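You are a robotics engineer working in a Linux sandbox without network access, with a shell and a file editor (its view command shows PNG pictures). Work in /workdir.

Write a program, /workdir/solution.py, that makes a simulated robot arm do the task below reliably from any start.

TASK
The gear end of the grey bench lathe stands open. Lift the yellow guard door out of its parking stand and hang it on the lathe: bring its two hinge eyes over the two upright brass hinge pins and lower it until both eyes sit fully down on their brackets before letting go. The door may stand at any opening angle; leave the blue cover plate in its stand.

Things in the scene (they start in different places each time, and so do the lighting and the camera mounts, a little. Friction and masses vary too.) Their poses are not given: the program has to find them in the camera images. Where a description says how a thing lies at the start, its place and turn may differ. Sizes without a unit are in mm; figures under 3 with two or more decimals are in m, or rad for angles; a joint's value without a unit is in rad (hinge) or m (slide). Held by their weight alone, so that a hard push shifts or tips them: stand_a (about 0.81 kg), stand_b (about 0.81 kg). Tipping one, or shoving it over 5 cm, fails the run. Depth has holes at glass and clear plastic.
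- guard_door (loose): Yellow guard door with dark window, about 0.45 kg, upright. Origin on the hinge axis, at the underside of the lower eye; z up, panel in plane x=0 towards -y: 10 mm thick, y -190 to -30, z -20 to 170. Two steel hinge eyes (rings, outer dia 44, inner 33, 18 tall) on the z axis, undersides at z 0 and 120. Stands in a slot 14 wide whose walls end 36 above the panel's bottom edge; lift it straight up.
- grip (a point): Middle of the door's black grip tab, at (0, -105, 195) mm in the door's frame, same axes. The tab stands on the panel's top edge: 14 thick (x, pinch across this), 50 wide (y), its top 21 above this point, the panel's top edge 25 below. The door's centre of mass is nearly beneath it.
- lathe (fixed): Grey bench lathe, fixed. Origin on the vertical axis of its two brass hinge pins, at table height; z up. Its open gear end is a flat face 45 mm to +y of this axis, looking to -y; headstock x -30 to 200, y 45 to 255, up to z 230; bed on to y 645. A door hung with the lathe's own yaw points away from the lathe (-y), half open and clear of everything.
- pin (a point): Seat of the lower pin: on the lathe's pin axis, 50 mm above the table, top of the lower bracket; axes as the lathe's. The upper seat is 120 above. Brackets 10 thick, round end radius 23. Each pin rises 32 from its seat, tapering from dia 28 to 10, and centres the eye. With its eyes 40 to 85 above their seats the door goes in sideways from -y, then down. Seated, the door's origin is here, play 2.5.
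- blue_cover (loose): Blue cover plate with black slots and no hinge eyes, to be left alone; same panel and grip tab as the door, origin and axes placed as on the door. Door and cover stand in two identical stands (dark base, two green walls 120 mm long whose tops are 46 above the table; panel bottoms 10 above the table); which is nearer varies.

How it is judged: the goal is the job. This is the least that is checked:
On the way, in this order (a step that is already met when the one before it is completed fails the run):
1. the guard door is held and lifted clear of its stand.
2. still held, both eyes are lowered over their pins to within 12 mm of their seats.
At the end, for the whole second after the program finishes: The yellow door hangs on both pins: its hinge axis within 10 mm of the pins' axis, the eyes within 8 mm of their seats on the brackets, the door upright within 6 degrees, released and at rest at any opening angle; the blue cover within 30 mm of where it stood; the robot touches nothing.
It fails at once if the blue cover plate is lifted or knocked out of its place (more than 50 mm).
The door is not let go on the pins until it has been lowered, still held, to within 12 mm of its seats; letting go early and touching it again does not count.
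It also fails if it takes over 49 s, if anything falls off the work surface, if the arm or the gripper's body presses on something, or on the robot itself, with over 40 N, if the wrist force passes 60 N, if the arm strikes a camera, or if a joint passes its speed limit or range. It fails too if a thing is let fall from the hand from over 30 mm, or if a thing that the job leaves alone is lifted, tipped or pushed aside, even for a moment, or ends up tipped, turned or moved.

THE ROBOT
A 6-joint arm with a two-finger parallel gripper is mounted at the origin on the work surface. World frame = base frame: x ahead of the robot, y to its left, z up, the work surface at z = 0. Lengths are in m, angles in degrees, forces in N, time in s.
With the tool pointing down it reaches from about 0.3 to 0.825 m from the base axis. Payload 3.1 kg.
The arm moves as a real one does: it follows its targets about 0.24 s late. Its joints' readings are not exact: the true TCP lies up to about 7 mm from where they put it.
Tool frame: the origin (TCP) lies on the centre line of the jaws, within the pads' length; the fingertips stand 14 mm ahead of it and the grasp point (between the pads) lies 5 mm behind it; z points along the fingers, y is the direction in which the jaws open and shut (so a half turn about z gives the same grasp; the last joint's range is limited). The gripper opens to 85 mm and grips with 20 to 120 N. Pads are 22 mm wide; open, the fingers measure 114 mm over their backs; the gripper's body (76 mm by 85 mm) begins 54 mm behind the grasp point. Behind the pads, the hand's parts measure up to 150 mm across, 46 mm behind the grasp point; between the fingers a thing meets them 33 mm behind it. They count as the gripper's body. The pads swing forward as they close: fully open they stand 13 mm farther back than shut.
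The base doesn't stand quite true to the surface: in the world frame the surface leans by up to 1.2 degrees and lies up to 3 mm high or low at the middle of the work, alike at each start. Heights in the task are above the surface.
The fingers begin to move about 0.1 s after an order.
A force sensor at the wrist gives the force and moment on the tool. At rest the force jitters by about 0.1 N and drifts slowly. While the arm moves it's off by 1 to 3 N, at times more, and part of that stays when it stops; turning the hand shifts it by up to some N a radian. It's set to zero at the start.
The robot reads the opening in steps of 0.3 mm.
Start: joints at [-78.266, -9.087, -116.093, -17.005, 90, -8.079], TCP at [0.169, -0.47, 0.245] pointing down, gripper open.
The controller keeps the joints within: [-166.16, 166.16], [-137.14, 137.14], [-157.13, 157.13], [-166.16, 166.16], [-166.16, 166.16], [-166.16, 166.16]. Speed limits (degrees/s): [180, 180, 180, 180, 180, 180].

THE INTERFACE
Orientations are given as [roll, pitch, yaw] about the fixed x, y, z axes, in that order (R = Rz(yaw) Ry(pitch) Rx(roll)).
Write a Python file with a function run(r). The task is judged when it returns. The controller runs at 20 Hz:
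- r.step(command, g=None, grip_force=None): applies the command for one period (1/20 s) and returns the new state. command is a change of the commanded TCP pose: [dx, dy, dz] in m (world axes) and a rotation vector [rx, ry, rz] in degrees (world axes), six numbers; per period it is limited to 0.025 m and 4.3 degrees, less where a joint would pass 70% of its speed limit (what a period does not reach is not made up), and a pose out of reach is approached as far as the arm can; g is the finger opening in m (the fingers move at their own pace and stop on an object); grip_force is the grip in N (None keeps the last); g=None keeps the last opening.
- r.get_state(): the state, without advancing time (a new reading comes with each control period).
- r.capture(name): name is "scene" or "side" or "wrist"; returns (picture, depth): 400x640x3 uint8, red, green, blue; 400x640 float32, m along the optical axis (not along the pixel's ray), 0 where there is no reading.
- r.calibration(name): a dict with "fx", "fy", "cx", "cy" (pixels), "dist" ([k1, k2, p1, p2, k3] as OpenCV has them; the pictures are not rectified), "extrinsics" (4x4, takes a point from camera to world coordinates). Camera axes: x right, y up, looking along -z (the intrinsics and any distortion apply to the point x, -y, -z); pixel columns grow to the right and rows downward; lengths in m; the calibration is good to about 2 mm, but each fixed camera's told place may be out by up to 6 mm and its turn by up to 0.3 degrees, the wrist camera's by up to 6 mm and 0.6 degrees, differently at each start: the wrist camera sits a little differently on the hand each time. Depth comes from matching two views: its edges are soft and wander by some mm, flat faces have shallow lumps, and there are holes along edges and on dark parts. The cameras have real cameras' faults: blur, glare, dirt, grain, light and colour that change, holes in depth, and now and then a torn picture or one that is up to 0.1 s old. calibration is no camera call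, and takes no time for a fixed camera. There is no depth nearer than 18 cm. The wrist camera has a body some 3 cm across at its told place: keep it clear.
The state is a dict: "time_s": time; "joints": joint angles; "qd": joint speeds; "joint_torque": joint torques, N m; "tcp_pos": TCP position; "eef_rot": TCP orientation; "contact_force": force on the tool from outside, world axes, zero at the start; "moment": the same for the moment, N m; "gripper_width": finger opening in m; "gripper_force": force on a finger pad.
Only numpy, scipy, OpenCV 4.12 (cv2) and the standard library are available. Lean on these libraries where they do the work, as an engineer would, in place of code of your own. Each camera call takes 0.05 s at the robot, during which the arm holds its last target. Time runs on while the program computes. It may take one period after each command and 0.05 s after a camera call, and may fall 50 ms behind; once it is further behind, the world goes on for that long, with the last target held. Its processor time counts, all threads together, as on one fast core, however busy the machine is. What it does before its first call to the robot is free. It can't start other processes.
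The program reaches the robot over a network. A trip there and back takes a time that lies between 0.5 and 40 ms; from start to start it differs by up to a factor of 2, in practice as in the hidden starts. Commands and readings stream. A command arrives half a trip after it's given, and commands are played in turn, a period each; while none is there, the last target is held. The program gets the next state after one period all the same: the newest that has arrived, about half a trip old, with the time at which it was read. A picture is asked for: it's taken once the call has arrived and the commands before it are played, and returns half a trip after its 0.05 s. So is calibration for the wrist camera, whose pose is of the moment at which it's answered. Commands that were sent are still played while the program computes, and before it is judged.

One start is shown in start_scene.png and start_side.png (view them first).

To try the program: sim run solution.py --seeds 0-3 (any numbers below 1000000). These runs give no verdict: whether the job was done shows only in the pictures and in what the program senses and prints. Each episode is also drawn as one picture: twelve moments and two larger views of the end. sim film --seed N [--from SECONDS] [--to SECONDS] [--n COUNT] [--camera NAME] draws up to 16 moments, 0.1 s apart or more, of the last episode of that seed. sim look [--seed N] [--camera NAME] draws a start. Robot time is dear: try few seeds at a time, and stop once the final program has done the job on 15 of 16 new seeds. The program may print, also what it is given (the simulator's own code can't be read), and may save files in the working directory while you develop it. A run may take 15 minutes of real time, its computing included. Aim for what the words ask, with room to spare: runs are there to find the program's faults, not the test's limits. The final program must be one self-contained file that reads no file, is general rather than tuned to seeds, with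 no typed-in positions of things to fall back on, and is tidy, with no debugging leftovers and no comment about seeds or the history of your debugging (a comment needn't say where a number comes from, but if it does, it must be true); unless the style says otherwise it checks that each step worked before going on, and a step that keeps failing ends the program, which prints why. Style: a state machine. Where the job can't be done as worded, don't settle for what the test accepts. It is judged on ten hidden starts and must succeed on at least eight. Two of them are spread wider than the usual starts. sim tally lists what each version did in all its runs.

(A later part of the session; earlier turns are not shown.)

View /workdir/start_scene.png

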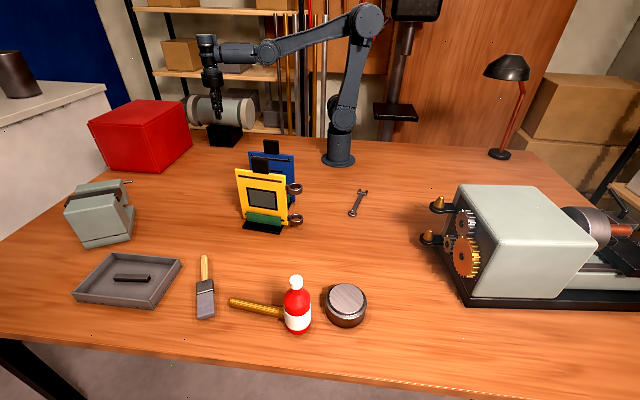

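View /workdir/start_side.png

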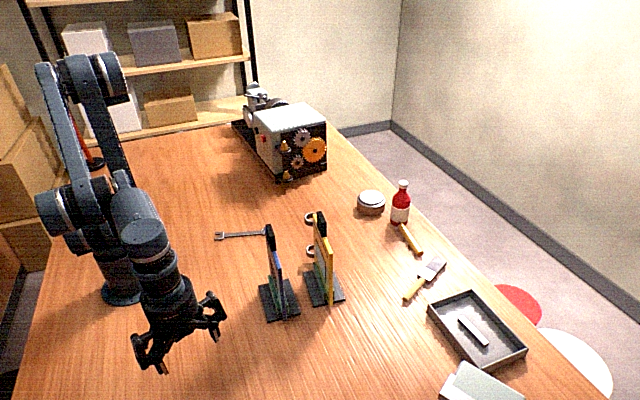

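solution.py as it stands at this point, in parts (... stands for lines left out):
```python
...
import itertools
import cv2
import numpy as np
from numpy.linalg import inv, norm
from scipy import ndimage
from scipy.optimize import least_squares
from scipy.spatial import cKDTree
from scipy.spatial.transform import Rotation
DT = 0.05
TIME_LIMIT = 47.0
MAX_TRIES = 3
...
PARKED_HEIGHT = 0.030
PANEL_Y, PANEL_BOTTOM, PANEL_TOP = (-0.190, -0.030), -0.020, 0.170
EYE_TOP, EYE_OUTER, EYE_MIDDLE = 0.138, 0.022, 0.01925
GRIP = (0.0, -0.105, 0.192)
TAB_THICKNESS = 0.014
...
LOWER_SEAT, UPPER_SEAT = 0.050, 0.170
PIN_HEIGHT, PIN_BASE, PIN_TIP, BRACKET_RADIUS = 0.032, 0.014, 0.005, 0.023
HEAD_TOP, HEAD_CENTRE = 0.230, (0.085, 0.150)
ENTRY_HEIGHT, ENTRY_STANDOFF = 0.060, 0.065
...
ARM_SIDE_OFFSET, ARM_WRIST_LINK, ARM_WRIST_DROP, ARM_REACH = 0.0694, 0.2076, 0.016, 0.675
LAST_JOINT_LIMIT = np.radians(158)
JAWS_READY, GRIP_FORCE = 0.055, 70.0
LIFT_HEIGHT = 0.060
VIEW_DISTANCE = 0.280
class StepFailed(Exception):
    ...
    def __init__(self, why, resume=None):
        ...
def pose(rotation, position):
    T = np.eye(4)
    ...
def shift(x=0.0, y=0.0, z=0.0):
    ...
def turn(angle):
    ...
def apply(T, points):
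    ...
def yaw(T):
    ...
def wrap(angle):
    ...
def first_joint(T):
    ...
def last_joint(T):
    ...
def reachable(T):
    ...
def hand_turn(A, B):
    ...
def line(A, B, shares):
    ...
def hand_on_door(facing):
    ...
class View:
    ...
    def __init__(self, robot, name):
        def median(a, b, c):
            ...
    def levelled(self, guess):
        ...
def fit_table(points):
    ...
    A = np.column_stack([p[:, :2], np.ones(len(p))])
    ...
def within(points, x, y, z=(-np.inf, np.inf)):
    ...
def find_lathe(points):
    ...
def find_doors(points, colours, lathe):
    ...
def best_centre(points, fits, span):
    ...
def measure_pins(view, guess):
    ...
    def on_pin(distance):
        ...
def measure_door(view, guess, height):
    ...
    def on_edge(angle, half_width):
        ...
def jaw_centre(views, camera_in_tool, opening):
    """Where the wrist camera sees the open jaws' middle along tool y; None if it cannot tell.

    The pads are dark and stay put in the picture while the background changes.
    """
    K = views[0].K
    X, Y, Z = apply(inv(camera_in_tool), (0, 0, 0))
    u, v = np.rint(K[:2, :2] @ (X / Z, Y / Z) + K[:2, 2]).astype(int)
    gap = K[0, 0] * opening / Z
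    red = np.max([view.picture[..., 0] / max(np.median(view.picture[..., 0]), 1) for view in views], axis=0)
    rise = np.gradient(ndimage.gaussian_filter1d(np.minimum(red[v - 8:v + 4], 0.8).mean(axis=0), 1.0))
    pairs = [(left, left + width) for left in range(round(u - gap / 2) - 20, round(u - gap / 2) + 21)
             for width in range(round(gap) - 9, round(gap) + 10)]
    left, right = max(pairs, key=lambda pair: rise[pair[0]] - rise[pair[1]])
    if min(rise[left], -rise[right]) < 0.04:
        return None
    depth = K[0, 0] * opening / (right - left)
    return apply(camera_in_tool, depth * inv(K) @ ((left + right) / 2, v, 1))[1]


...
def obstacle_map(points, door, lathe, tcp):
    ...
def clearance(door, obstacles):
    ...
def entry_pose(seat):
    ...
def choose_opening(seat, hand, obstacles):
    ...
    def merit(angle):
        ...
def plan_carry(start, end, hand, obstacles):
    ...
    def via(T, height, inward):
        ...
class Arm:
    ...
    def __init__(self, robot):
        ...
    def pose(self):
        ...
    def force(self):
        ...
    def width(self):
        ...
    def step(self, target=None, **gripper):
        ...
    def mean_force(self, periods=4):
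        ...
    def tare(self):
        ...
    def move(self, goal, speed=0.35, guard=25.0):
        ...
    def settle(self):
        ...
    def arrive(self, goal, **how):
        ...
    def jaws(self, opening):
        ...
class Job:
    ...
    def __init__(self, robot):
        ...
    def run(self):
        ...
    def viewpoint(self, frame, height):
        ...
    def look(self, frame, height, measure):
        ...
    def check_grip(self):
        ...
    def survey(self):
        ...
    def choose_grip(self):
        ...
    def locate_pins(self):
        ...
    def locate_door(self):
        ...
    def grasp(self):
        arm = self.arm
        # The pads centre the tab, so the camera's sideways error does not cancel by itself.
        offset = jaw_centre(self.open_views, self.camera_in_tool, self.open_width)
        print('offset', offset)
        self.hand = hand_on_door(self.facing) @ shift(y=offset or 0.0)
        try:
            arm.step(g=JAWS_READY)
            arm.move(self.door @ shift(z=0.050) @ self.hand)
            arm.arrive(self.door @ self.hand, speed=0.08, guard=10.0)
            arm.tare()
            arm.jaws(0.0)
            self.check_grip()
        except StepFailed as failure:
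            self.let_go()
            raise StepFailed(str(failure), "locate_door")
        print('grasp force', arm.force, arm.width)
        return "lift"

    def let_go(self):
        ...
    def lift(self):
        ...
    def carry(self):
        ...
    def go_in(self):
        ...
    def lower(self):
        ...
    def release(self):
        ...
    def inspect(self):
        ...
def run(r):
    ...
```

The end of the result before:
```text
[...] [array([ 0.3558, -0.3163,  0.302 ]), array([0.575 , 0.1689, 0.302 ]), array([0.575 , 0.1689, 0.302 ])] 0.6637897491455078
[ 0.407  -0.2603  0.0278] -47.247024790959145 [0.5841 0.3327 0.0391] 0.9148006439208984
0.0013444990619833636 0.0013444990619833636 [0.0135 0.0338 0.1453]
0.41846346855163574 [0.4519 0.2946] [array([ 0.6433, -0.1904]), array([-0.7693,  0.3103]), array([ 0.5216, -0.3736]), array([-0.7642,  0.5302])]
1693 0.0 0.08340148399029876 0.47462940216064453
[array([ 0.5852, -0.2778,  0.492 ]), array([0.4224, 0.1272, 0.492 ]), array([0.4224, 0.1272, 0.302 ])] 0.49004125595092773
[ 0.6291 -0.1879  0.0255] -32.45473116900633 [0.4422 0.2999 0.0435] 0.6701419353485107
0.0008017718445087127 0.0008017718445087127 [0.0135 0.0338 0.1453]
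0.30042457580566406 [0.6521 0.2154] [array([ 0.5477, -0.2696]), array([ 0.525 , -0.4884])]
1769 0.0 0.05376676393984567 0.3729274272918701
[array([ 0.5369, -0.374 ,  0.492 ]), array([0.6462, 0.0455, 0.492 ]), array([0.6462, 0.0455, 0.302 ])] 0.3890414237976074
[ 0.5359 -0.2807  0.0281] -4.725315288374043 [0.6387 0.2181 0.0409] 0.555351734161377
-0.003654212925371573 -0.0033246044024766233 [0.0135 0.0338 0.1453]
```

```bash
cd /workdir; sed -i 's/shift(y=offset or 0.0)/shift(y=-(offset or 0.0))/; s/red\[v - 8:v + 4\]/red[v + 2:v + 12]/' solution.py; cat solution.py wrap.py > t.py; sim run t.py --seeds 0-1
```

```text
seed 0: ran (26.46 s, 0.57 s of it while the program computed)
  peaks (forces smoothed over 0.04 s; joint_speed as a share of its limit): {'wrist_N': 6.09, 'joint_speed': 0.23}
  printed:
    offset 0.0022263258945720323
    grasp force [-0.5133  0.1141  0.5477] 0.013104000000000001
    weight 4.5508625175683095
    seated -0.001571921834621709 [-0.832  -1.2402  8.3778] [0.0009 0.0015]
    upper eye 3.8 mm off the pin axis, door -3.0 mm above its seat
    the door hangs on its pins after 24.9 s
    survey@0.0 choose_grip@0.0 locate_pins@1.4 locate_door@5.6 grasp@8.3 lift@12.1 carry@13.9 go_in@15.3 lower@16.9 release@22.4 inspect@23.8
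    logs/635_228.pkl door [ 0.6356 -0.0055  0.0238] -10 seat [0.6438 0.2284 0.0418] 4 lathe yaw 4 facing 1
    dF {'choose_grip': 2.1, 'locate_pins': 10.0, 'locate_door': 10.8, 'grasp': 3.5, 'lift': 6.6, 'carry': 5.8, 'go_in': 3.8, 'lower': 8.4, 'release': 5.8, 'inspect': 2.5}
seed 1: ran (32.1 s, 0.5 s of it while the program computed)
  peaks (forces smoothed over 0.04 s; joint_speed as a share of its limit): {'wrist_N': 5.69, 'joint_speed': 0.33}
  printed:
    offset -0.003519038194790906
    grasp force [-0.1196  0.5808  0.7402] 0.013104000000000001
    weight 3.837890185350526
    seated -0.0017811146907532605 [-0.6915 -1.5297  9.0515] [0.001  0.0009]
    upper eye 4.0 mm off the pin axis, door -2.8 mm above its seat
    the door hangs on its pins after 30.5 s
    survey@0.0 choose_grip@0.0 locate_pins@1.6 locate_door@6.6 grasp@10.5 lift@14.2 carry@16.0 go_in@20.8 lower@22.4 release@28.0 inspect@29.4
    logs/536_220.pkl door [ 0.5364 -0.2808  0.0282] -5 seat [0.6384 0.221  0.0419] -4 lathe yaw -4 facing 1
    dF {'choose_grip': 1.9, 'locate_pins': 5.0, 'locate_door': 3.3, 'grasp': 2.7, 'lift': 5.8, 'carry': 3.3, 'go_in': 1.9, 'lower': 9.1, 'release': 6.7, 'inspect': 1.6}
seed 0 drawn, picture: /workdir/pics/film_6_0.png
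seed 1 drawn, picture: /workdir/pics/film_6_1.png
2 run
```

View /workdir/pics/film_6_1.png

```bash
cd /workdir; cat > ana.py <<'E'
from solution import *
import pickle,sys
np.set_printoptions(precision=1,suppress=True,linewidth=170)
log,caps,cals,v=pickle.load(open(sys.argv[1],'rb'))
tags=sys.argv[2].split(',');ev=int(sys.argv[3]) if len(sys.argv)>3 else 2
cum=np.zeros(3);k=0
for t,c,s in log:
    cum+=c[:3]
    if t in tags:
        T=pose(Rotation.from_euler('xyz',s['eef_rot'],degrees=True).as_matrix(),s['tcp_pos'])
        F=v['seat'] if t not in('grasp','lift','locate_door') else v['door']
        X=inv(F)@T@inv(v['hand'])
        if k==0: c0=cum@F[:3,:3]-X[:3,3]
        if k%ev==0: print(t,'%.2f'%s['time_s'],'cmd',(cum@F[:3,:3]-c0)*1e3,'pos',X[:3,3]*1e3,'rot',Rotation.from_matrix(X[:3,:3]).as_rotvec(degrees=True),'F',s['contact_force']@F[:3,:3],'M',s['moment']@F[:3,:3]*10,'w %.1f'%(s['gripper_width']*1e3))
        k+=1
w=[(t,x[0]) for t,n,x in caps if n=='wrist'][::3]
ims=[np.clip(i[...,::-1]*(150/np.percentile(i,80)),0,255).astype(np.uint8) for t,i in w][-4:]
cv2.imwrite('m.png',np.vstack([np.hstack(ims[:2]),np.hstack(ims[2:])]))
E
python3 ana.py logs/536_220.pkl go_in,lower,release 3; python3 ana.py logs/635_228.pkl locate_pins 4
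```

View /workdir/m.png

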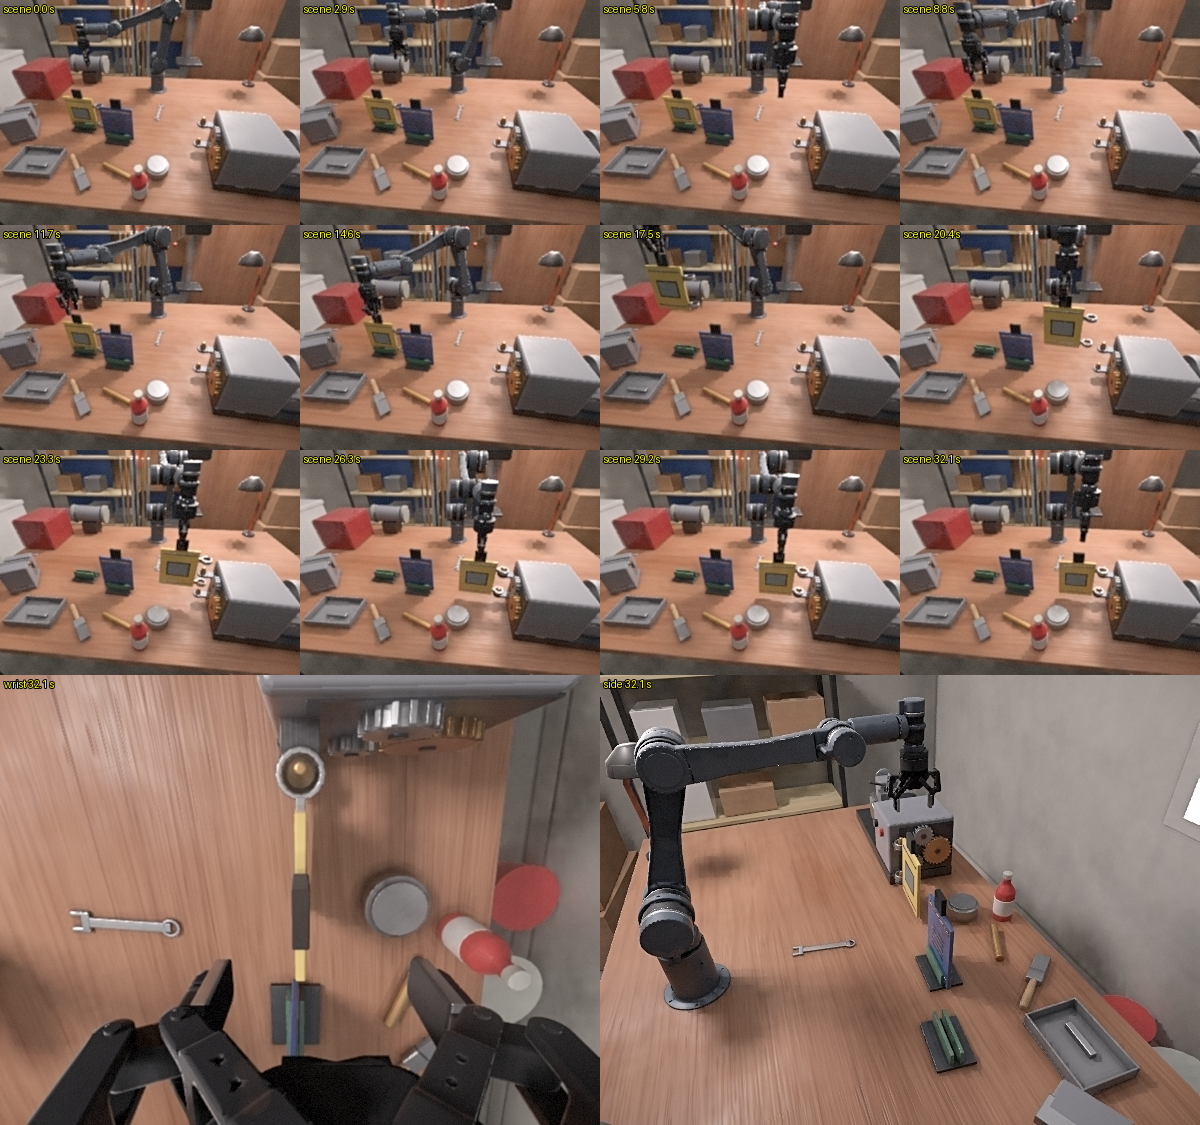

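```text
go_in 20.82 cmd [  1.7 -70.6  70.9] pos [  1.7 -70.6  70.9] rot [ 0.   0.3 -0.5] F [-2.4  3.7 -4. ] M [-0.4 -0.3  0.6] w 13.1
go_in 20.97 cmd [  1.7 -66.4  70.9] pos [  0.8 -67.8  62.5] rot [ 0.   0.2 -0.3] F [-2.5  4.2 -4. ] M [-0.   0.   0.6] w 13.1
go_in 21.12 cmd [  1.7 -58.4  70.9] pos [  0.5 -63.5  60.3] rot [ 0.   0.1 -0.1] F [-2.3  4.6 -3.8] M [-0.1 -0.   0.6] w 13.1
go_in 21.27 cmd [  1.7 -48.   70.9] pos [  0.2 -57.   60.8] rot [ 0.  -0.1 -0. ] F [-2.1  4.8 -3.9] M [-0.4 -0.2  0.7] w 13.1
go_in 21.42 cmd [  1.7 -36.4  70.9] pos [ -1.4 -48.2  60.3] rot [ 0. -0. -0.] F [-2.4  4.5 -2.4] M [-0.  -0.   0.7] w 13.1
go_in 21.57 cmd [  1.7 -25.1  70.9] pos [ -1.9 -37.8  58. ] rot [-0.   0.1  0. ] F [-2.8  3.6 -3.6] M [-0.1 -0.1  0.6] w 13.1
go_in 21.72 cmd [  1.7 -15.3  70.9] pos [  0.1 -26.7  59.4] rot [-0.  -0.1  0. ] F [-2.3  3.9 -2.2] M [-0.  -0.1  0.6] w 13.1
go_in 21.87 cmd [ 1.7 -8.5 70.9] pos [  1.2 -16.3  59.8] rot [-0.  -0.2  0. ] F [-2.4  3.8 -2.8] M [ 0.2 -0.2  0.5] w 13.1
go_in 22.02 cmd [ 1.7 -5.9 70.9] pos [ 0.5 -8.1 59.3] rot [-0.1 -0.1  0. ] F [-2.6  4.6 -3.9] M [0.3 0.1 0.7] w 13.1
go_in 22.17 cmd [ 1.7 -5.9 70.9] pos [ 0.2 -2.8 59.4] rot [-0. -0.  0.] F [-2.1  5.  -3.6] M [0.4 0.  0.6] w 13.1
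go_in 22.32 cmd [ 1.7 -5.9 70.9] pos [ 0.1 -0.9 59.4] rot [ 0. -0. -0.] F [-2.1  4.2 -3.5] M [ 0.1 -0.1  0.6] w 13.1
lower 22.68 cmd [ 1.7 -5.9 70.9] pos [ 0.  -0.  59.4] rot [ 0.  0. -0.] F [-2.3  4.3 -3.3] M [ 0.  -0.   0.6] w 13.1
lower 22.83 cmd [ 1.7 -5.9 70.9] pos [-0.   0.1 59.4] rot [ 0.  0. -0.] F [-2.3  4.4 -3.4] M [ 0.  -0.   0.5] w 13.1
lower 22.98 cmd [ 1.7 -5.9 67.1] pos [-0.   0.1 59.3] rot [ 0.  0. -0.] F [-2.3  4.4 -3.3] M [0.1 0.  0.6] w 13.1
lower 23.13 cmd [ 1.7 -5.9 63.4] pos [ 0.   0.1 59. ] rot [ 0.  0. -0.] F [-3.1  4.4 -4. ] M [-0.1  1.3  0.5] w 13.1
lower 23.28 cmd [ 1.7 -5.9 59.6] pos [ 1.6  0.4 57.2] rot [ 0.1 -0.2 -0. ] F [-2.7  4.8 -2.7] M [ 0.1 -0.1  0.7] w 13.1
lower 23.43 cmd [ 1.7 -5.9 55.9] pos [ 0.4  0.3 51.5] rot [ 0. -0. -0.] F [-2.4  4.9 -3.5] M [0.1 0.1 0.5] w 13.1
lower 23.58 cmd [ 1.7 -5.9 52.1] pos [ 0.1  0.3 47.3] rot [ 0. -0. -0.] F [-3.   4.5 -3.3] M [0.  0.  0.7] w 13.1
lower 23.73 cmd [ 1.7 -5.9 48.4] pos [-0.   0.4 43.3] rot [ 0.  0. -0.] F [-2.7  4.3 -3.8] M [-0.   0.   0.6] w 13.1
lower 23.88 cmd [ 1.7 -5.9 44.8] pos [-0.1  0.4 39.4] rot [ 0.  0. -0.] F [-2.3  4.8 -3.6] M [-0.1 -0.2  0.6] w 13.1
lower 24.03 cmd [ 1.7 -5.9 41.4] pos [-0.1  0.5 35.7] rot [ 0.  0. -0.] F [-2.   4.7 -3.5] M [-0.1  0.   0.6] w 13.1
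lower 24.18 cmd [ 1.7 -5.9 38.2] pos [-0.1  0.5 32.2] rot [ 0.  0. -0.] F [-2.5  4.4 -2.9] M [ 0.  -0.2  0.7] w 13.1
lower 24.33 cmd [ 1.7 -5.9 35.2] pos [-0.2  0.6 28.9] rot [ 0.  0. -0.] F [-2.1  3.7 -3.4] M [0.  0.  0.6] w 13.1
lower 24.48 cmd [ 1.7 -5.9 32.4] pos [-0.2  0.6 25.7] rot [ 0.  0. -0.] F [-1.9  4.6 -3.5] M [ 0.1 -0.   0.7] w 13.1
lower 24.63 cmd [ 1.7 -5.9 29.7] pos [-0.2  0.7 22.8] rot [ 0.  0. -0.] F [-2.6  4.6 -4. ] M [ 0.  -0.   0.6] w 13.1
lower 24.78 cmd [ 1.7 -5.9 27.2] pos [-0.2  0.7 20. ] rot [ 0.  0. -0.] F [-2.   4.8 -3.9] M [ 0.1 -0.   0.5] w 13.1
lower 24.93 cmd [ 1.7 -5.9 24.8] pos [-0.2  0.7 17.4] rot [ 0.  0. -0.] F [-2.1  4.5 -3.5] M [ 0.  -0.1  0.6] w 13.1
lower 25.08 cmd [ 1.7 -5.9 22.6] pos [-0.3  0.8 14.9] rot [0. 0. 0.] F [-2.   4.6 -3.1] M [ 0.1 -0.1  0.6] w 13.1
lower 25.23 cmd [ 1.7 -5.9 20.5] pos [-0.3  0.8 12.6] rot [0.  0.  0.1] F [-2.2  4.4 -3.1] M [-0.  -0.   0.7] w 13.1
lower 25.38 cmd [ 1.7 -5.9 18.7] pos [-0.1  0.4 10.4] rot [0. 0. 0.] F [-2.5  4.7 -3.6] M [-0.3 -0.1  0.6] w 13.1
lower 25.53 cmd [ 1.7 -5.9 17.3] pos [-0.   0.1  8.4] rot [ 0.  0. -0.] F [-2.2  4.3 -3.8] M [-0.  -0.2  0.6] w 13.1
lower 25.68 cmd [ 1.7 -5.9 16.1] pos [-0.   0.1  6.8] rot [ 0.  0. -0.] F [-2.1  4.4 -3.6] M [ 0.1 -0.1  0.5] w 13.1
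lower 25.83 cmd [ 1.7 -5.9 15.1] pos [-0.   0.1  5.4] rot [ 0.  0. -0.] F [-2.1  4.5 -3.2] M [ 0.2 -0.   0.7] w 13.1
lower 25.98 cmd [ 1.7 -5.9 14.4] pos [-0.   0.1  4.3] rot [ 0.  0. -0.] F [-2.4  4.6 -3.5] M [-0.1 -0.1  0.5] w 13.1
lower 26.13 cmd [ 1.7 -5.9 13.8] pos [-0.   0.1  3.4] rot [ 0.  0. -0.] F [-2.4  4.3 -3.6] M [-0.  -0.1  0.5] w 13.1
lower 26.28 cmd [ 1.7 -5.9 13.2] pos [-0.1  0.1  2.7] rot [ 0.  0. -0.] F [-2.2  4.4 -3.6] M [ 0.  -0.2  0.6] w 13.1
lower 26.43 cmd [ 1.7 -5.9 12.6] pos [-0.1  0.2  2.1] rot [ 0.  0. -0.] F [-2.3  4.4 -3.7] M [-0.1  0.   0.6] w 13.1
lower 26.58 cmd [ 1.7 -5.9 12. ] pos [-0.1  0.2  1.4] rot [0. 0. 0.] F [-2.3  4.5 -3.7] M [-0.  -0.1  0.6] w 13.1
lower 26.73 cmd [ 1.7 -5.9 11.4] pos [-0.1  0.2  0.8] rot [0. 0. 0.] F [-2.5  4.4 -3.3] M [ 0.1 -0.1  0.7] w 13.1
lower 26.88 cmd [ 1.7 -5.9 10.8] pos [-0.1  0.2  0.2] rot [0. 0. 0.] F [-2.4  4.5 -3.3] M [-0.   0.   0.6] w 13.1
lower 27.03 cmd [ 1.7 -5.9 10.2] pos [-0.1  0.2 -0.4] rot [0. 0. 0.] F [-2.4  4.7 -3.3] M [-0.   0.1  0.6] w 13.1
lower 27.18 cmd [ 1.7 -5.9  9.6] pos [-0.1  0.2 -1. ] rot [0. 0. 0.] F [-2.4  4.4 -3.5] M [-0.1  0.   0.7] w 13.1
lower 27.33 cmd [ 1.7 -5.9  9. ] pos [ 0.1  0.2 -1.4] rot [ 0. -0.  0.] F [-2.4  4.3 -2.9] M [0.4 0.2 0.8] w 13.1
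lower 27.48 cmd [ 1.7 -5.9  8.4] pos [ 0.4  0.4 -1.5] rot [ 0.1 -0.1  0. ] F [-2.6  4.2 -1.6] M [0.8 0.4 0.8] w 13.1
lower 27.63 cmd [ 1.7 -5.9  7.9] pos [ 0.7  0.8 -1.6] rot [ 0.1 -0.1 -0. ] F [-2.5  3.7  0. ] M [1.  0.5 0.8] w 13.1
lower 27.78 cmd [ 1.7 -5.9  7.7] pos [ 0.9  1.1 -1.6] rot [ 0.2 -0.1 -0. ] F [-3.2  3.2  2.8] M [0.5 2.1 1.2] w 13.1
lower 27.93 cmd [ 1.7 -5.9  7.9] pos [ 1.   1.  -1.7] rot [ 0.2 -0.2  0.1] F [-3.1  2.7  5.1] M [0.  2.6 1.2] w 13.1
release 28.08 cmd [ 1.7 -5.9  8.3] pos [ 1.   0.9 -1.7] rot [ 0.2 -0.2  0.1] F [-3.1  2.9  5.5] M [1.  2.5 1.2] w 13.1
release 28.23 cmd [ 1.7 -5.9  8.3] pos [-0.3  1.1 -3.6] rot [0.2 0.  0.1] F [-2.3  4.6 -0.5] M [0.4 0.2 0.6] w 23.8
release 28.38 cmd [ 1.7 -5.9  8.3] pos [-0.2  0.5 -3.8] rot [0.1 0.  0.1] F [-2.3  4.2 -0.1] M [0.4 0.1 0.6] w 46.1
release 28.53 cmd [ 1.7 -5.9  8.3] pos [-0.2  0.1 -3.9] rot [0.1 0.  0.1] F [-2.1  4.3  0.2] M [0.4 0.  0.6] w 54.9
release 28.68 cmd [ 1.7 -5.9  9. ] pos [-0.1 -0.1 -4. ] rot [0.  0.  0.1] F [-2.3  4.4 -0.1] M [ 0.2 -0.   0.5] w 54.9
release 28.83 cmd [ 1.7 -5.9 18.8] pos [-0.5 -0.2 -4.1] rot [0.  0.1 0. ] F [-2.2  4.5  0.3] M [0.3 0.  0.6] w 54.9
release 28.98 cmd [ 1.7 -5.9 35.3] pos [-4.2 -0.7 -4.4] rot [-0.1  0.7 -0. ] F [-2.6  4.6 -0.6] M [ 0.4 -0.1  0.5] w 54.9
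release 29.13 cmd [ 1.7 -5.9 52.7] pos [-1.7 -0.5 10.3] rot [-0.   0.4 -0. ] F [-2.2  4.2 -0.1] M [ 0.5 -0.1  0.5] w 54.9
release 29.28 cmd [ 1.7 -5.9 65.3] pos [ 0.1 -0.8 28.8] rot [-0.   0.1 -0.1] F [-3.   4.1 -0.4] M [ 0.3 -0.   0.5] w 54.9
locate_pins 1.49 cmd [-499.1 -768.1   38.8] pos [-499.1 -768.1   38.8] rot [   2.4    0.9 -164.4] F [0.4 0.7 0.6] M [ 0.   0.  -0.1] w 85.4
locate_pins 1.69 cmd [-491.6 -760.5   39.1] pos [-498.  -766.8   55.8] rot [   2.4    0.9 -164.2] F [-0.2 -0.3 -0.2] M [-0.   0.3 -0. ] w 85.4
locate_pins 1.89 cmd [-475.2 -743.8   39.8] pos [-486.9 -759.9   61.9] rot [   2.4    0.7 -162. ] F [ 0.5 -0.1 -0.1] M [ 0.1  0.3 -0. ] w 85.4
locate_pins 2.09 cmd [-451.1 -719.2   40.8] pos [-463.6 -742.7   64.7] rot [   2.4    0.5 -157.5] F [-0.6  0.1 -0.3] M [-0.   0.4 -0. ] w 85.4
locate_pins 2.29 cmd [-420.3 -687.8   42.2] pos [-429.4 -713.6   64.9] rot [   2.5    0.5 -150.8] F [-0.   0.5  0.6] M [0.1 0.4 0. ] w 85.4
locate_pins 2.49 cmd [-384.1 -650.9   43.8] pos [-386.1 -675.4   67. ] rot [   2.5    0.3 -142. ] F [-3.2  0.3 -0.8] M [-0.1  0.8  0. ] w 85.4
locate_pins 2.69 cmd [-343.7 -609.6   45.5] pos [-336.4 -627.1   69.3] rot [   2.5    0.1 -131.5] F [-3.  -0.1 -0.5] M [-0.1  0.9  0.1] w 85.4
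locate_pins 2.89 cmd [-300.2 -565.3   47.4] pos [-283.8 -569.6   71.7] rot [   2.4   -0.1 -119.7] F [-3.2 -2.4  0.9] M [-0.2  1.   0.2] w 85.4
locate_pins 3.09 cmd [-254.7 -518.9   49.4] pos [-231.7 -504.2   74.2] rot [   2.4   -0.3 -106.9] F [-2.9  1.6  0.8] M [-0.5  1.4  0.2] w 85.4
locate_pins 3.29 cmd [-208.6 -471.9   51.4] pos [-186.2 -430.4   71.4] rot [  2.3   0.2 -93.4] F [-3.5 -2.1 -0.7] M [-0.6  1.6  0.4] w 85.4
locate_pins 3.49 cmd [-162.8 -425.2   53.4] pos [-142.4 -359.1   74.2] rot [  2.1   0.1 -79.6] F [-3.8 -1.2 -1.4] M [-0.9  1.7  0.5] w 85.4
locate_pins 3.69 cmd [-118.7 -380.3   55.3] pos [-104.8 -289.    76.7] rot [  2.   -0.  -65.9] F [-5.1 -4.7  0.4] M [-1.2  1.7  0.5] w 85.4
locate_pins 3.89 cmd [ -77.4 -338.1   57.1] pos [ -73.6 -223.1   79. ] rot [  1.8  -0.1 -52.6] F [-4.  -4.2 -1.7] M [-1.5  1.5  0.5] w 85.4
locate_pins 4.09 cmd [ -40.  -300.    58.7] pos [ -48.2 -163.8   81. ] rot [  1.7  -0.2 -40. ] F [-4.2 -6.3  0.4] M [-1.7  1.4  0.6] w 85.4
locate_pins 4.29 cmd [  -7.8 -267.2   60.1] pos [ -26.2 -113.1   83.5] rot [  1.5  -0.4 -28.6] F [-4.7 -5.4  0.1] M [-1.9  1.2  0.6] w 85.4
locate_pins 4.49 cmd [  18.1 -240.7   61.3] pos [ -9.1 -71.4  85.3] rot [  1.4  -0.6 -18.6] F [-3.4 -4.9 -0.9] M [-2.1  1.2  0.7] w 85.4
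locate_pins 4.69 cmd [  36.5 -221.9   62.1] pos [  3.2 -39.3  86.1] rot [  1.4  -0.6 -10.5] F [-4.3 -8.1  0.2] M [-2.2  1.   0.8] w 85.4
locate_pins 4.89 cmd [  46.3 -212.    62.5] pos [ 11.9 -17.   86.6] rot [ 1.3 -0.6 -4.5] F [-2.8 -7.2  0.5] M [-2.1  0.8  0.7] w 85.4
locate_pins 5.09 cmd [  47.6 -210.7   62.5] pos [17.9 -5.6 87. ] rot [ 1.1 -0.7 -1.1] F [-3.2 -6.6 -1. ] M [-2.2  0.8  0.7] w 85.4
locate_pins 5.29 cmd [  47.6 -210.7   62.5] pos [20.7 -2.8 86.9] rot [ 1.  -0.7 -0. ] F [-2.7 -7.3 -0.4] M [-2.6  0.9  0.6] w 85.4
locate_pins 5.49 cmd [  47.6 -210.7   62.5] pos [21.6 -2.4 86.9] rot [ 1.  -0.7  0.2] F [-2.9 -7.1 -0.1] M [-2.4  0.9  0.8] w 85.4
```

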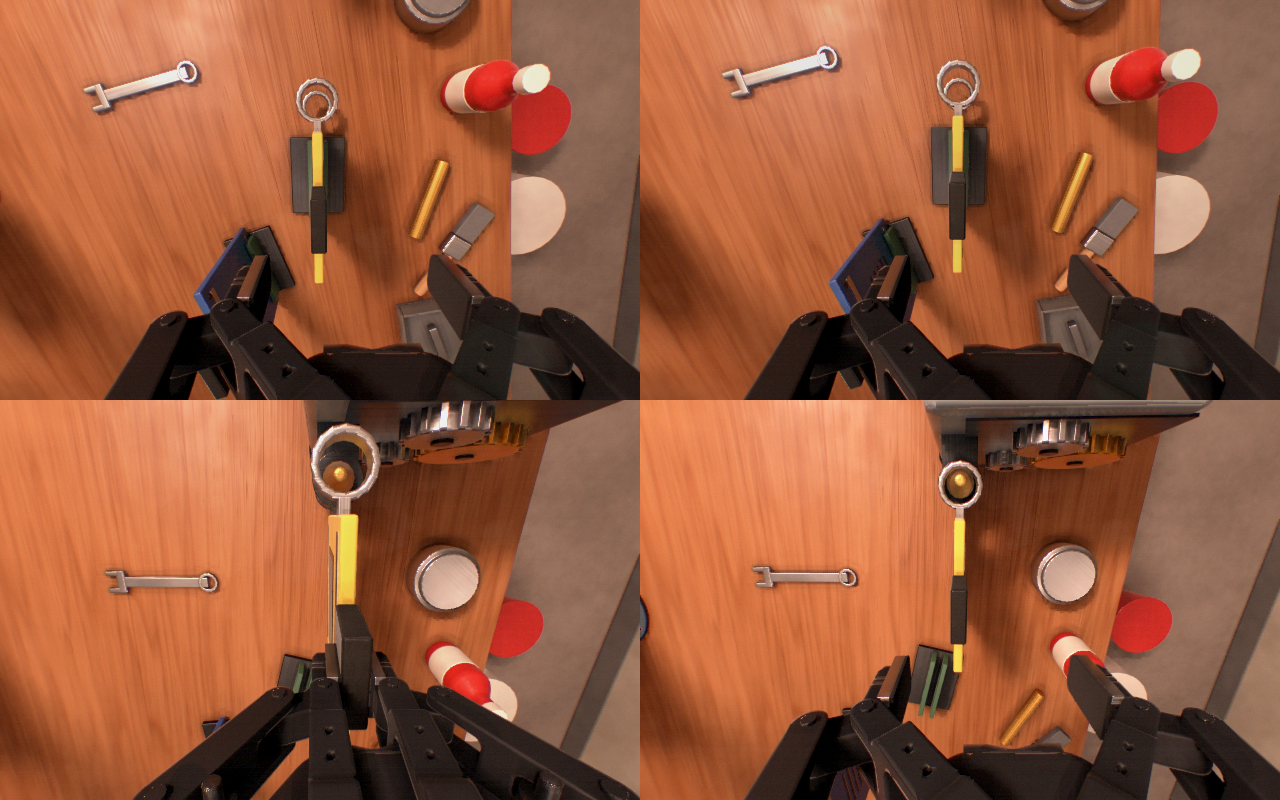

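```bash
cd /workdir; python3 ana.py logs/635_228.pkl locate_door,grasp,lift 2 | cut -c1-130; python3 ana.py logs/536_220.pkl lift 2| cut -c1-130
cat > inh.py <<'E'
from solution import *
import pickle,glob
np.set_printoptions(precision=1,suppress=True,linewidth=170)
class R:
    def __init__(s,caps,cal): s.c=list(caps);s.cal=cal
    def capture(s,n): return s.c.pop(0)
    def calibration(s,n): return s.cal
o=[]
for f in glob.glob('logs/*'):
    log,caps,cals,v=pickle.load(open(f,'rb'))
    V=View(R([x for t,n,x in caps if t=='lower'],[c for t,n,c,s in cals if t=='lower'][0]),'w')
    try: print((inv(v['seat'])@measure_pins(V,v['seat']))[:3,3]*1e3)
    except StepFailed as e: print(e)
    o.append(np.hstack([V.picture[:200,220:440,::-1],cv2.applyColorMap((V.depth[:200,220:440]*550).clip(0,255).astype(np.uint8),cv2.COLORMAP_TURBO)]))
cv2.imwrite('m.png',cv2.resize(np.vstack(o),None,fx=2,fy=2))
E
python3 inh.py
```

View /workdir/m.png

```text
locate_door 5.84 cmd [-11.7 234.9 108.1] pos [-11.7 234.9 108.1] rot [ 0.8 -0.7 14.3] F [-1.  -7.6 -0.3] M [-2.6  0.3  0.6] w 85.4
locate_door 5.94 cmd [-11.5 223.  107.9] pos [-11.7 234.9 108.1] rot [ 0.8 -0.7 14.3] F [-1.1 -7.5 -0.3] M [-2.6  0.3  0.7] w 85.4
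locate_door 6.04 cmd [-11.1 201.8 107.6] pos [-11.6 234.6 108.1] rot [ 0.8 -0.7 14.4] F [-0.9 -7.2  0.1] M [-2.4  0.3  0.6] w 85.4
locate_door 6.14 cmd [-10.7 173.9 107.2] pos [-15.2 232.3 106.7] rot [ 1.1 -0.4 14.2] F [-3.9  0.4 -0.3] M [3.3 1.7 0.8] w 85.4
locate_door 6.24 cmd [-10.1 142.  106.6] pos [-10.  209.9 106.1] rot [ 0.9 -0.4 12.6] F [-2.1 -8.2  0.5] M [-2.4  0.2  0.7] w 85.4
locate_door 6.34 cmd [ -9.6 108.8 106.1] pos [ -5.  184.5 106.7] rot [ 1.  -0.5 10.8] F [-2.4 -8.   0.7] M [-2.3  0.3  0.6] w 85.4
locate_door 6.44 cmd [ -9.   76.8 105.6] pos [ -0.3 156.2 106.6] rot [ 1.  -0.5  8.9] F [-2.3 -7.3 -1.3] M [-2.3  0.4  0.8] w 85.4
locate_door 6.54 cmd [ -8.6  48.9 105.1] pos [  4.7 125.5 106.3] rot [ 1.  -0.6  6.8] F [-2.8 -9.3 -0.2] M [-2.3  0.4  0.8] w 85.4
locate_door 6.64 cmd [ -8.2  27.7 104.8] pos [  9.6  94.4 106. ] rot [ 1.  -0.6  4.6] F [-1.  -7.7  0. ] M [-2.4  0.5  0.7] w 85.4
locate_door 6.74 cmd [ -8.   15.8 104.6] pos [ 14.6  63.2 105.6] rot [ 1.  -0.6  2.4] F [-1.6 -7.7  0.5] M [-2.4  0.7  0.6] w 85.4
locate_door 6.84 cmd [ -8.   14.2 104.6] pos [ 17.5  36.6 104.2] rot [ 0.6 -0.5  0.8] F [-1.  -8.   0.8] M [-2.6  0.6  0.7] w 85.4
locate_door 6.94 cmd [ -8.   14.2 104.6] pos [ 19.1  23.1 104.1] rot [ 0.6 -0.6 -0.2] F [-2.  -7.9  0.3] M [-3.2  0.5  0.7] w 85.4
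locate_door 7.04 cmd [ -8.   14.2 104.6] pos [ 19.5  17.8 104.3] rot [ 0.6 -0.6 -0.5] F [-1.9 -7.5  0. ] M [-2.6  0.7  0.6] w 85.4
locate_door 7.14 cmd [ -8.   14.2 104.6] pos [ 19.7  16.2 104.6] rot [ 0.7 -0.7 -0.6] F [-2.2 -6.8  0.4] M [-2.3  0.6  0.6] w 85.4
locate_door 7.24 cmd [ -8.   14.2 104.6] pos [ 19.7  15.7 104.7] rot [ 0.8 -0.7 -0.7] F [-1.9 -6.8 -0.4] M [-2.4  0.6  0.7] w 85.4
locate_door 7.60 cmd [ -7.3   9.4 103.2] pos [ 19.8  15.4 104.9] rot [ 0.9 -0.7 -0.7] F [-1.9 -6.8 -0.3] M [-2.4  0.5  0.7] w 85.4
locate_door 7.70 cmd [ -6.3   1.9 101. ] pos [ 19.7  14.4 104.9] rot [ 0.9 -0.7 -0.6] F [-2.1 -6.4 -0.5] M [-2.2  0.6  0.6] w 85.4
locate_door 7.80 cmd [ -6.1   0.4 100.6] pos [ 19.3  11.  104.8] rot [ 0.9 -0.7 -0.4] F [-1.9 -6.4 -0.1] M [-2.4  0.7  0.7] w 85.4
locate_door 7.90 cmd [ -6.1   0.4 100.6] pos [ 18.4   6.1 103.1] rot [ 0.7 -0.5 -0.2] F [-2.1 -6.5  0.4] M [-2.6  0.7  0.6] w 85.4
locate_door 8.00 cmd [ -6.1   0.4 100.6] pos [ 17.6   3.1 101.4] rot [ 0.6 -0.3  0. ] F [-2.3 -7.4 -0.2] M [-2.5  0.6  0.8] w 85.4
locate_door 8.10 cmd [ -6.1   0.4 100.6] pos [ 17.8   1.7 101. ] rot [ 0.6 -0.2  0.1] F [-1.9 -6.9  0.1] M [-2.4  0.6  0.7] w 85.4
locate_door 8.20 cmd [ -6.1   0.4 100.6] pos [ 17.8   1.  100.6] rot [ 0.5 -0.1  0.1] F [-2.2 -7.  -0.1] M [-2.4  0.6  0.7] w 85.4
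locate_door 8.30 cmd [ -6.1   0.4 100.6] pos [ 17.8   0.7 100.3] rot [ 0.5 -0.1  0.2] F [-1.8 -7.1 -0.1] M [-2.3  0.6  0.6] w 85.4
grasp 8.71 cmd [ -6.1   0.4 100.6] pos [ 17.9   0.4 100.1] rot [ 0.5 -0.1  0.2] F [-2.  -7.2  0. ] M [-2.4  0.6  0.7] w 85.4
grasp 8.81 cmd [-8.   0.6 94.6] pos [ 17.9   0.4 100.1] rot [ 0.5 -0.1  0.2] F [-2.  -7.1  0. ] M [-2.3  0.6  0.7] w 80.8
grasp 8.91 cmd [-12.4   0.8  80.8] pos [ 17.9   0.3 100.1] rot [ 0.5 -0.1  0.2] F [-1.9 -7.1  0.3] M [-2.2  0.6  0.6] w 67.4
grasp 9.01 cmd [-17.4   1.1  65.5] pos [16.8  0.4 93. ] rot [ 0.5 -0.   0.2] F [-1.4 -7.1  1.5] M [-2.5  0.4  0.8] w 55.4
grasp 9.11 cmd [-20.8   1.3  54.8] pos [12.2  0.7 79.9] rot [0.5 0.3 0.2] F [-2.7 -7.5 -0.1] M [-2.4  0.5  0.7] w 54.9
grasp 9.21 cmd [-21.3   1.3  52.8] pos [ 8.3  1.  68.1] rot [0.5 0.3 0.2] F [-2.7 -8.4 -1.4] M [-2.4  0.5  0.7] w 54.9
grasp 9.31 cmd [-21.3   1.3  49.8] pos [ 5.   1.1 58.7] rot [0.5 0.4 0.3] F [-1.9 -7.5 -1.1] M [-2.2  0.4  0.7] w 54.9
grasp 9.41 cmd [-21.3   1.3  44.6] pos [ 3.8  1.  54. ] rot [0.5 0.2 0.3] F [-2.3 -7.3  0.7] M [-2.4  0.6  0.7] w 54.9
grasp 9.51 cmd [-21.3   1.3  37.8] pos [ 3.3  1.  50.3] rot [0.5 0.1 0.3] F [-2.4 -7.  -0.1] M [-2.4  0.5  0.8] w 54.9
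grasp 9.61 cmd [-21.3   1.3  30.1] pos [ 2.9  1.  45.5] rot [0.5 0.  0.3] F [-1.  -7.3  0.9] M [-2.4  0.6  0.9] w 54.9
grasp 9.71 cmd [-21.3   1.3  22.3] pos [ 3.2  1.  41.1] rot [ 0.4 -0.2  0.3] F [-2.2 -7.3 -0.4] M [-2.4  0.5  0.7] w 54.9
grasp 9.81 cmd [-21.3   1.3  15. ] pos [ 3.9  0.9 36.2] rot [ 0.4 -0.4  0.3] F [-2.1 -7.3  0.4] M [-2.3  0.6  0.7] w 54.9
grasp 9.91 cmd [-21.3   1.3   8.9] pos [ 3.3  0.9 27.9] rot [ 0.4 -0.3  0.3] F [-2.5 -6.5 -0.9] M [-2.4  0.5  0.8] w 54.9
grasp 10.01 cmd [-21.3   1.3   4.7] pos [ 2.8  1.  19.6] rot [ 0.4 -0.2  0.3] F [-2.7 -6.4 -1.3] M [-2.5  0.6  0.6] w 54.9
grasp 10.11 cmd [-21.3   1.3   3.2] pos [ 2.6  1.  12.6] rot [ 0.5 -0.1  0.3] F [-1.5 -7.4 -0.5] M [-2.4  0.5  0.7] w 54.9
grasp 10.21 cmd [-21.3   1.3   3.2] pos [2.4 1.1 7.7] rot [ 0.5 -0.   0.3] F [-2.6 -6.8 -0.5] M [-2.4  0.4  0.7] w 54.9
grasp 10.31 cmd [-21.3   1.3   3.2] pos [2.4 1.1 5.1] rot [ 0.5 -0.   0.3] F [-1.9 -7.5 -0.2] M [-2.4  0.6  0.7] w 54.9
grasp 10.41 cmd [-21.3   1.3   3.2] pos [2.5 1.1 3.9] rot [ 0.5 -0.   0.3] F [-2.3 -7.   0. ] M [-2.2  0.6  0.7] w 54.9
grasp 10.51 cmd [-21.3   1.3   3.2] pos [2.5 1.1 3.3] rot [ 0.5 -0.   0.3] F [-1.9 -7.2 -0. ] M [-2.4  0.5  0.6] w 54.9
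grasp 10.61 cmd [-23.4   1.6   1.4] pos [2.5 1.1 3. ] rot [ 0.5 -0.   0.3] F [-1.9 -7.2 -0.1] M [-2.4  0.6  0.7] w 54.9
grasp 10.71 cmd [-24.2   1.8   0.7] pos [1.9 0.4 1.9] rot [ 0.4 -0.   0.3] F [-1.6 -7.5  0.7] M [-2.2  0.4  0.8] w 54.9
grasp 10.81 cmd [-24.2   1.8   0.7] pos [ 0.2 -0.5 -0.7] rot [0.2 0.2 0.2] F [-2.2 -7.8 -0.1] M [-2.4  0.6  0.8] w 54.9
grasp 10.91 cmd [-24.2   1.8   0.7] pos [-0.3 -1.1 -2.2] rot [0.1 0.2 0.1] F [-1.6 -7.2 -0.1] M [-2.3  0.6  0.7] w 54.9
grasp 11.01 cmd [-24.2   1.8   0.7] pos [-0.6 -1.4 -3. ] rot [ 0.1  0.3 -0. ] F [-1.9 -7.1 -0.1] M [-2.3  0.5  0.7] w 54.9
grasp 11.11 cmd [-24.2   1.8   0.7] pos [-0.7 -1.6 -3.3] rot [ 0.   0.3 -0.1] F [-1.9 -7.4 -0.5] M [-2.4  0.4  0.7] w 54.9
grasp 11.21 cmd [-24.2   1.8   0.7] pos [-0.6 -1.  -2.4] rot [ 0.   0.2 -0.1] F [-2.3 -6.7 -0.4] M [-2.3  0.5  0.8] w 54.9
grasp 11.31 cmd [-24.2   1.8   0.7] pos [-0.5 -0.6 -1.7] rot [ 0.   0.1 -0. ] F [-2.1 -7.4 -0.1] M [-2.3  0.5  0.8] w 54.9
grasp 11.41 cmd [-24.2   1.8   0.7] pos [-0.4 -0.2 -1.2] rot [ 0.   0.1 -0. ] F [-1.9 -7.4 -0.4] M [-2.3  0.5  0.6] w 54.9
grasp 11.51 cmd [-24.2   1.8   0.7] pos [-0.2 -0.1 -0.9] rot [0. 0. 0.] F [-2.  -7.2 -0.6] M [-2.3  0.5  0.7] w 54.9
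grasp 11.61 cmd [-24.2   1.8   0.7] pos [ 0.  -0.  -0.6] rot [-0.  0.  0.] F [-2.1 -7.2 -0.2] M [-2.2  0.4  0.7] w 54.9
grasp 11.71 cmd [-24.2   1.8   0.7] pos [ 0.1 -0.  -0.6] rot [-0. -0.  0.] F [-2.  -7.1 -0.1] M [-2.4  0.4  0.6] w 50.2
grasp 11.81 cmd [-24.2   1.8   0.7] pos [ 0.1  0.  -0.5] rot [-0. -0.  0.] F [-2.  -7.1 -0.2] M [-2.4  0.5  0.7] w 35.5
grasp 11.91 cmd [-24.2   1.8   0.7] pos [ 0.1 -0.  -0.5] rot [-0. -0.  0.] F [-2.  -7.1 -0.2] M [-2.2  0.4  0.7] w 20.5
grasp 12.01 cmd [-24.2   1.8   0.7] pos [ 0.5 -0.  -0.4] rot [-0.  -0.  -0.1] F [-2.1 -7.5  1.5] M [-2.4  1.8  0.8] w 13.1
grasp 12.11 cmd [-24.2   1.8   0.7] pos [ 0.4 -0.  -0.3] rot [-0.  -0.  -0.1] F [-2.5 -7.2  0.2] M [-2.3  2.1  0.6] w 13.1
lift 12.21 cmd [-24.2   1.8   2. ] pos [ 0.4 -0.  -0.3] rot [-0.  -0.  -0.1] F [-2.5 -7.2  0.4] M [-2.   2.   0.7] w 13.1
lift 12.31 cmd [-24.2   1.8   5.5] pos [ 0.4 -0.  -0.3] rot [-0.  -0.  -0.1] F [-2.3 -7.   0.3] M [-2.1  1.8  0.7] w 13.1
lift 12.41 cmd [-24.2   1.8  10.8] pos [ 0.  -0.  -0.3] rot [-0.  -0.  -0.1] F [-1.3 -6.9 -3.5] M [-2.3 -2.2  0.7] w 13.1
lift 12.51 cmd [-24.2   1.8  17.5] pos [-2.7  0.3 -0.1] rot [ 0.   0.3 -0.1] F [-0.2 -6.4 -6. ] M [-3.1 -7.5  0.7] w 13.1
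lift 12.61 cmd [-24.2   1.8  24.9] pos [-3.8  0.3  3.6] rot [ 0.   0.5 -0.1] F [-2.8 -6.1 -5.5] M [-2.8  1.1  0.8] w 13.1
lift 12.71 cmd [-24.2   1.8  32.7] pos [-1.7 -0.1 11.9] rot [ 0.   0.2 -0.1] F [-2.1 -8.1 -4.5] M [-2.9  0.2  0.6] w 13.1
lift 12.81 cmd [-24.2   1.8  40.4] pos [-0.8  0.1 20. ] rot [ 0.   0.1 -0.1] F [-2.3 -6.7 -4.9] M [-2.3  0.4  0.7] w 13.1
lift 12.91 cmd [-24.2   1.8  47.4] pos [-0.5  0.1 27.8] rot [-0.   0.1 -0. ] F [-1.8 -7.3 -5.4] M [-2.9  0.3  0.7] w 13.1
lift 13.01 cmd [-24.2   1.8  53.5] pos [-0.3  0.1 35.4] rot [-0.   0.1 -0. ] F [-1.9 -7.9 -4.9] M [-2.7  1.9  0.7] w 13.1
lift 13.11 cmd [-24.2   1.8  57.9] pos [-0.   0.  42.7] rot [-0.  0. -0.] F [-1.9 -6.5 -4.8] M [-2.7  0.2  0.7] w 13.1
lift 13.21 cmd [-24.2   1.8  60.4] pos [ 0.1  0.  49. ] rot [-0. -0. -0.] F [-1.6 -7.3 -4.5] M [-2.8  0.4  0.6] w 13.1
lift 13.31 cmd [-24.2   1.8  60.7] pos [ 0.1 -0.  53.7] rot [-0. -0.  0.] F [-1.7 -7.2 -4.9] M [-2.8  0.5  0.7] w 13.1
lift 13.41 cmd [-24.2   1.8  60.7] pos [-0.  -0.1 56.6] rot [-0.  0.  0.] F [-1.7 -6.9 -4.7] M [-2.9  0.5  0.7] w 13.1
lift 13.51 cmd [-24.2   1.8  60.7] pos [-0.2 -0.1 58. ] rot [-0.  0.  0.] F [-2.2 -6.8 -4.9] M [-2.8  0.5  0.6] w 13.1
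lift 13.61 cmd [-24.2   1.8  60.7] pos [-0.3 -0.1 58.5] rot [-0.  0.  0.] F [-2. -7. -5.] M [-2.8  0.5  0.7] w 13.1
lift 13.71 cmd [-24.2   1.8  60.7] pos [-0.3 -0.1 58.9] rot [-0.  0.  0.] F [-2.  -7.1 -4.9] M [-2.9  0.4  0.7] w 13.1
lift 13.81 cmd [-24.2   1.8  60.7] pos [-0.2 -0.1 59.1] rot [-0.  0.  0.] F [-2.1 -7.2 -4.9] M [-2.8  0.4  0.5] w 13.1
lift 13.91 cmd [-24.2   1.8  60.7] pos [-0.2 -0.1 59.2] rot [-0.  0.  0.] F [-2.  -7.1 -4.8] M [-2.8  0.4  0.7] w 13.1
lift 14.27 cmd [ 0.4  0.3 -0.4] pos [ 0.4  0.3 -0.4] rot [ 0.1 -0.1 -0. ] F [-2.4  4.9  0.9] M [ 0.6 -0.1  0.6] w 13.1
lift 14.37 cmd [0.4 0.3 2.1] pos [ 0.4  0.3 -0.4] rot [ 0.1 -0.1 -0. ] F [-2.5  5.   0.9] M [ 0.6 -0.1  0.5] w 13.1
lift 14.47 cmd [0.4 0.3 6.6] pos [ 0.3  0.4 -0.3] rot [ 0.1 -0.1 -0. ] F [-2.1  4.7 -1.8] M [-0.3 -1.6  0.5] w 13.1
lift 14.57 cmd [ 0.4  0.3 12.6] pos [-1.   0.8 -0.2] rot [ 0.1  0.1 -0. ] F [-2.5  4.6 -2.9] M [-0.9 -0.8  0.6] w 13.1
lift 14.67 cmd [ 0.4  0.3 19.7] pos [-2.   3.2  1.7] rot [0.4 0.2 0. ] F [-0.6  4.5 -4.7] M [-0.3 -6.3  0.6] w 13.1
lift 14.77 cmd [ 0.4  0.3 27.3] pos [-1.7  1.9  8. ] rot [0.3 0.2 0. ] F [-1.3  4.8 -4.4] M [-0.2 -2.4  0.7] w 13.1
lift 14.87 cmd [ 0.4  0.3 35.1] pos [-1.3  0.2 15.6] rot [ 0.1  0.1 -0.1] F [-2.5  3.6 -2.8] M [-0.4 -0.2  0.6] w 13.1
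lift 14.97 cmd [ 0.4  0.3 42.6] pos [-0.9 -0.1 23.3] rot [ 0.1  0.1 -0.1] F [-2.6  3.9 -3.3] M [-0.2  0.   0.5] w 13.1
lift 15.07 cmd [ 0.4  0.3 49.2] pos [-0.5 -0.1 31.1] rot [ 0.   0.1 -0. ] F [-2.3  4.5 -3. ] M [-0.   0.   0.5] w 13.1
lift 15.17 cmd [ 0.4  0.3 54.5] pos [-0.2 -0.1 38.6] rot [ 0.  0. -0.] F [-2.5  4.1 -3.9] M [-0.  -0.1  0.6] w 13.1
lift 15.27 cmd [ 0.4  0.3 58. ] pos [-0.1 -0.1 45.4] rot [-0.  0. -0.] F [-2.6  5.2 -3.5] M [-0.  -0.1  0.6] w 13.1
lift 15.37 cmd [ 0.4  0.3 59.3] pos [-0.  -0.1 51.1] rot [-0.  0. -0.] F [-1.8  3.7 -3.5] M [ 0.1 -0.1  0.6] w 13.1
lift 15.47 cmd [ 0.4  0.3 59.3] pos [-0.  -0.1 55.1] rot [-0.  0. -0.] F [-2.5  4.2 -3.4] M [-0.1 -0.   0.6] w 13.1
lift 15.57 cmd [ 0.4  0.3 59.3] pos [-0.1 -0.  57.3] rot [-0.  0. -0.] F [-2.5  4.5 -3.7] M [-0.  -0.   0.6] w 13.1
lift 15.67 cmd [ 0.4  0.3 59.3] pos [-0.2  0.1 58.2] rot [ 0.  0. -0.] F [-2.6  4.5 -4. ] M [-0.1 -0.1  0.7] w 13.1
lift 15.77 cmd [ 0.4  0.3 59.3] pos [-0.3  0.1 58.7] rot [ 0.  0. -0.] F [-2.4  4.6 -4. ] M [-0.  -0.   0.7] w 13.1
lift 15.87 cmd [ 0.4  0.3 59.3] pos [-0.3  0.1 59. ] rot [ 0.  0. -0.] F [-2.5  4.3 -3.8] M [-0.2  0.   0.6] w 13.1
lift 15.97 cmd [ 0.4  0.3 59.3] pos [-0.2  0.  59.1] rot [ 0.  0. -0.] F [-2.5  4.4 -3.7] M [-0.1 -0.1  0.5] w 13.1
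[-0.   0.  -0.3]
[-0.   1.2  0.2]
```

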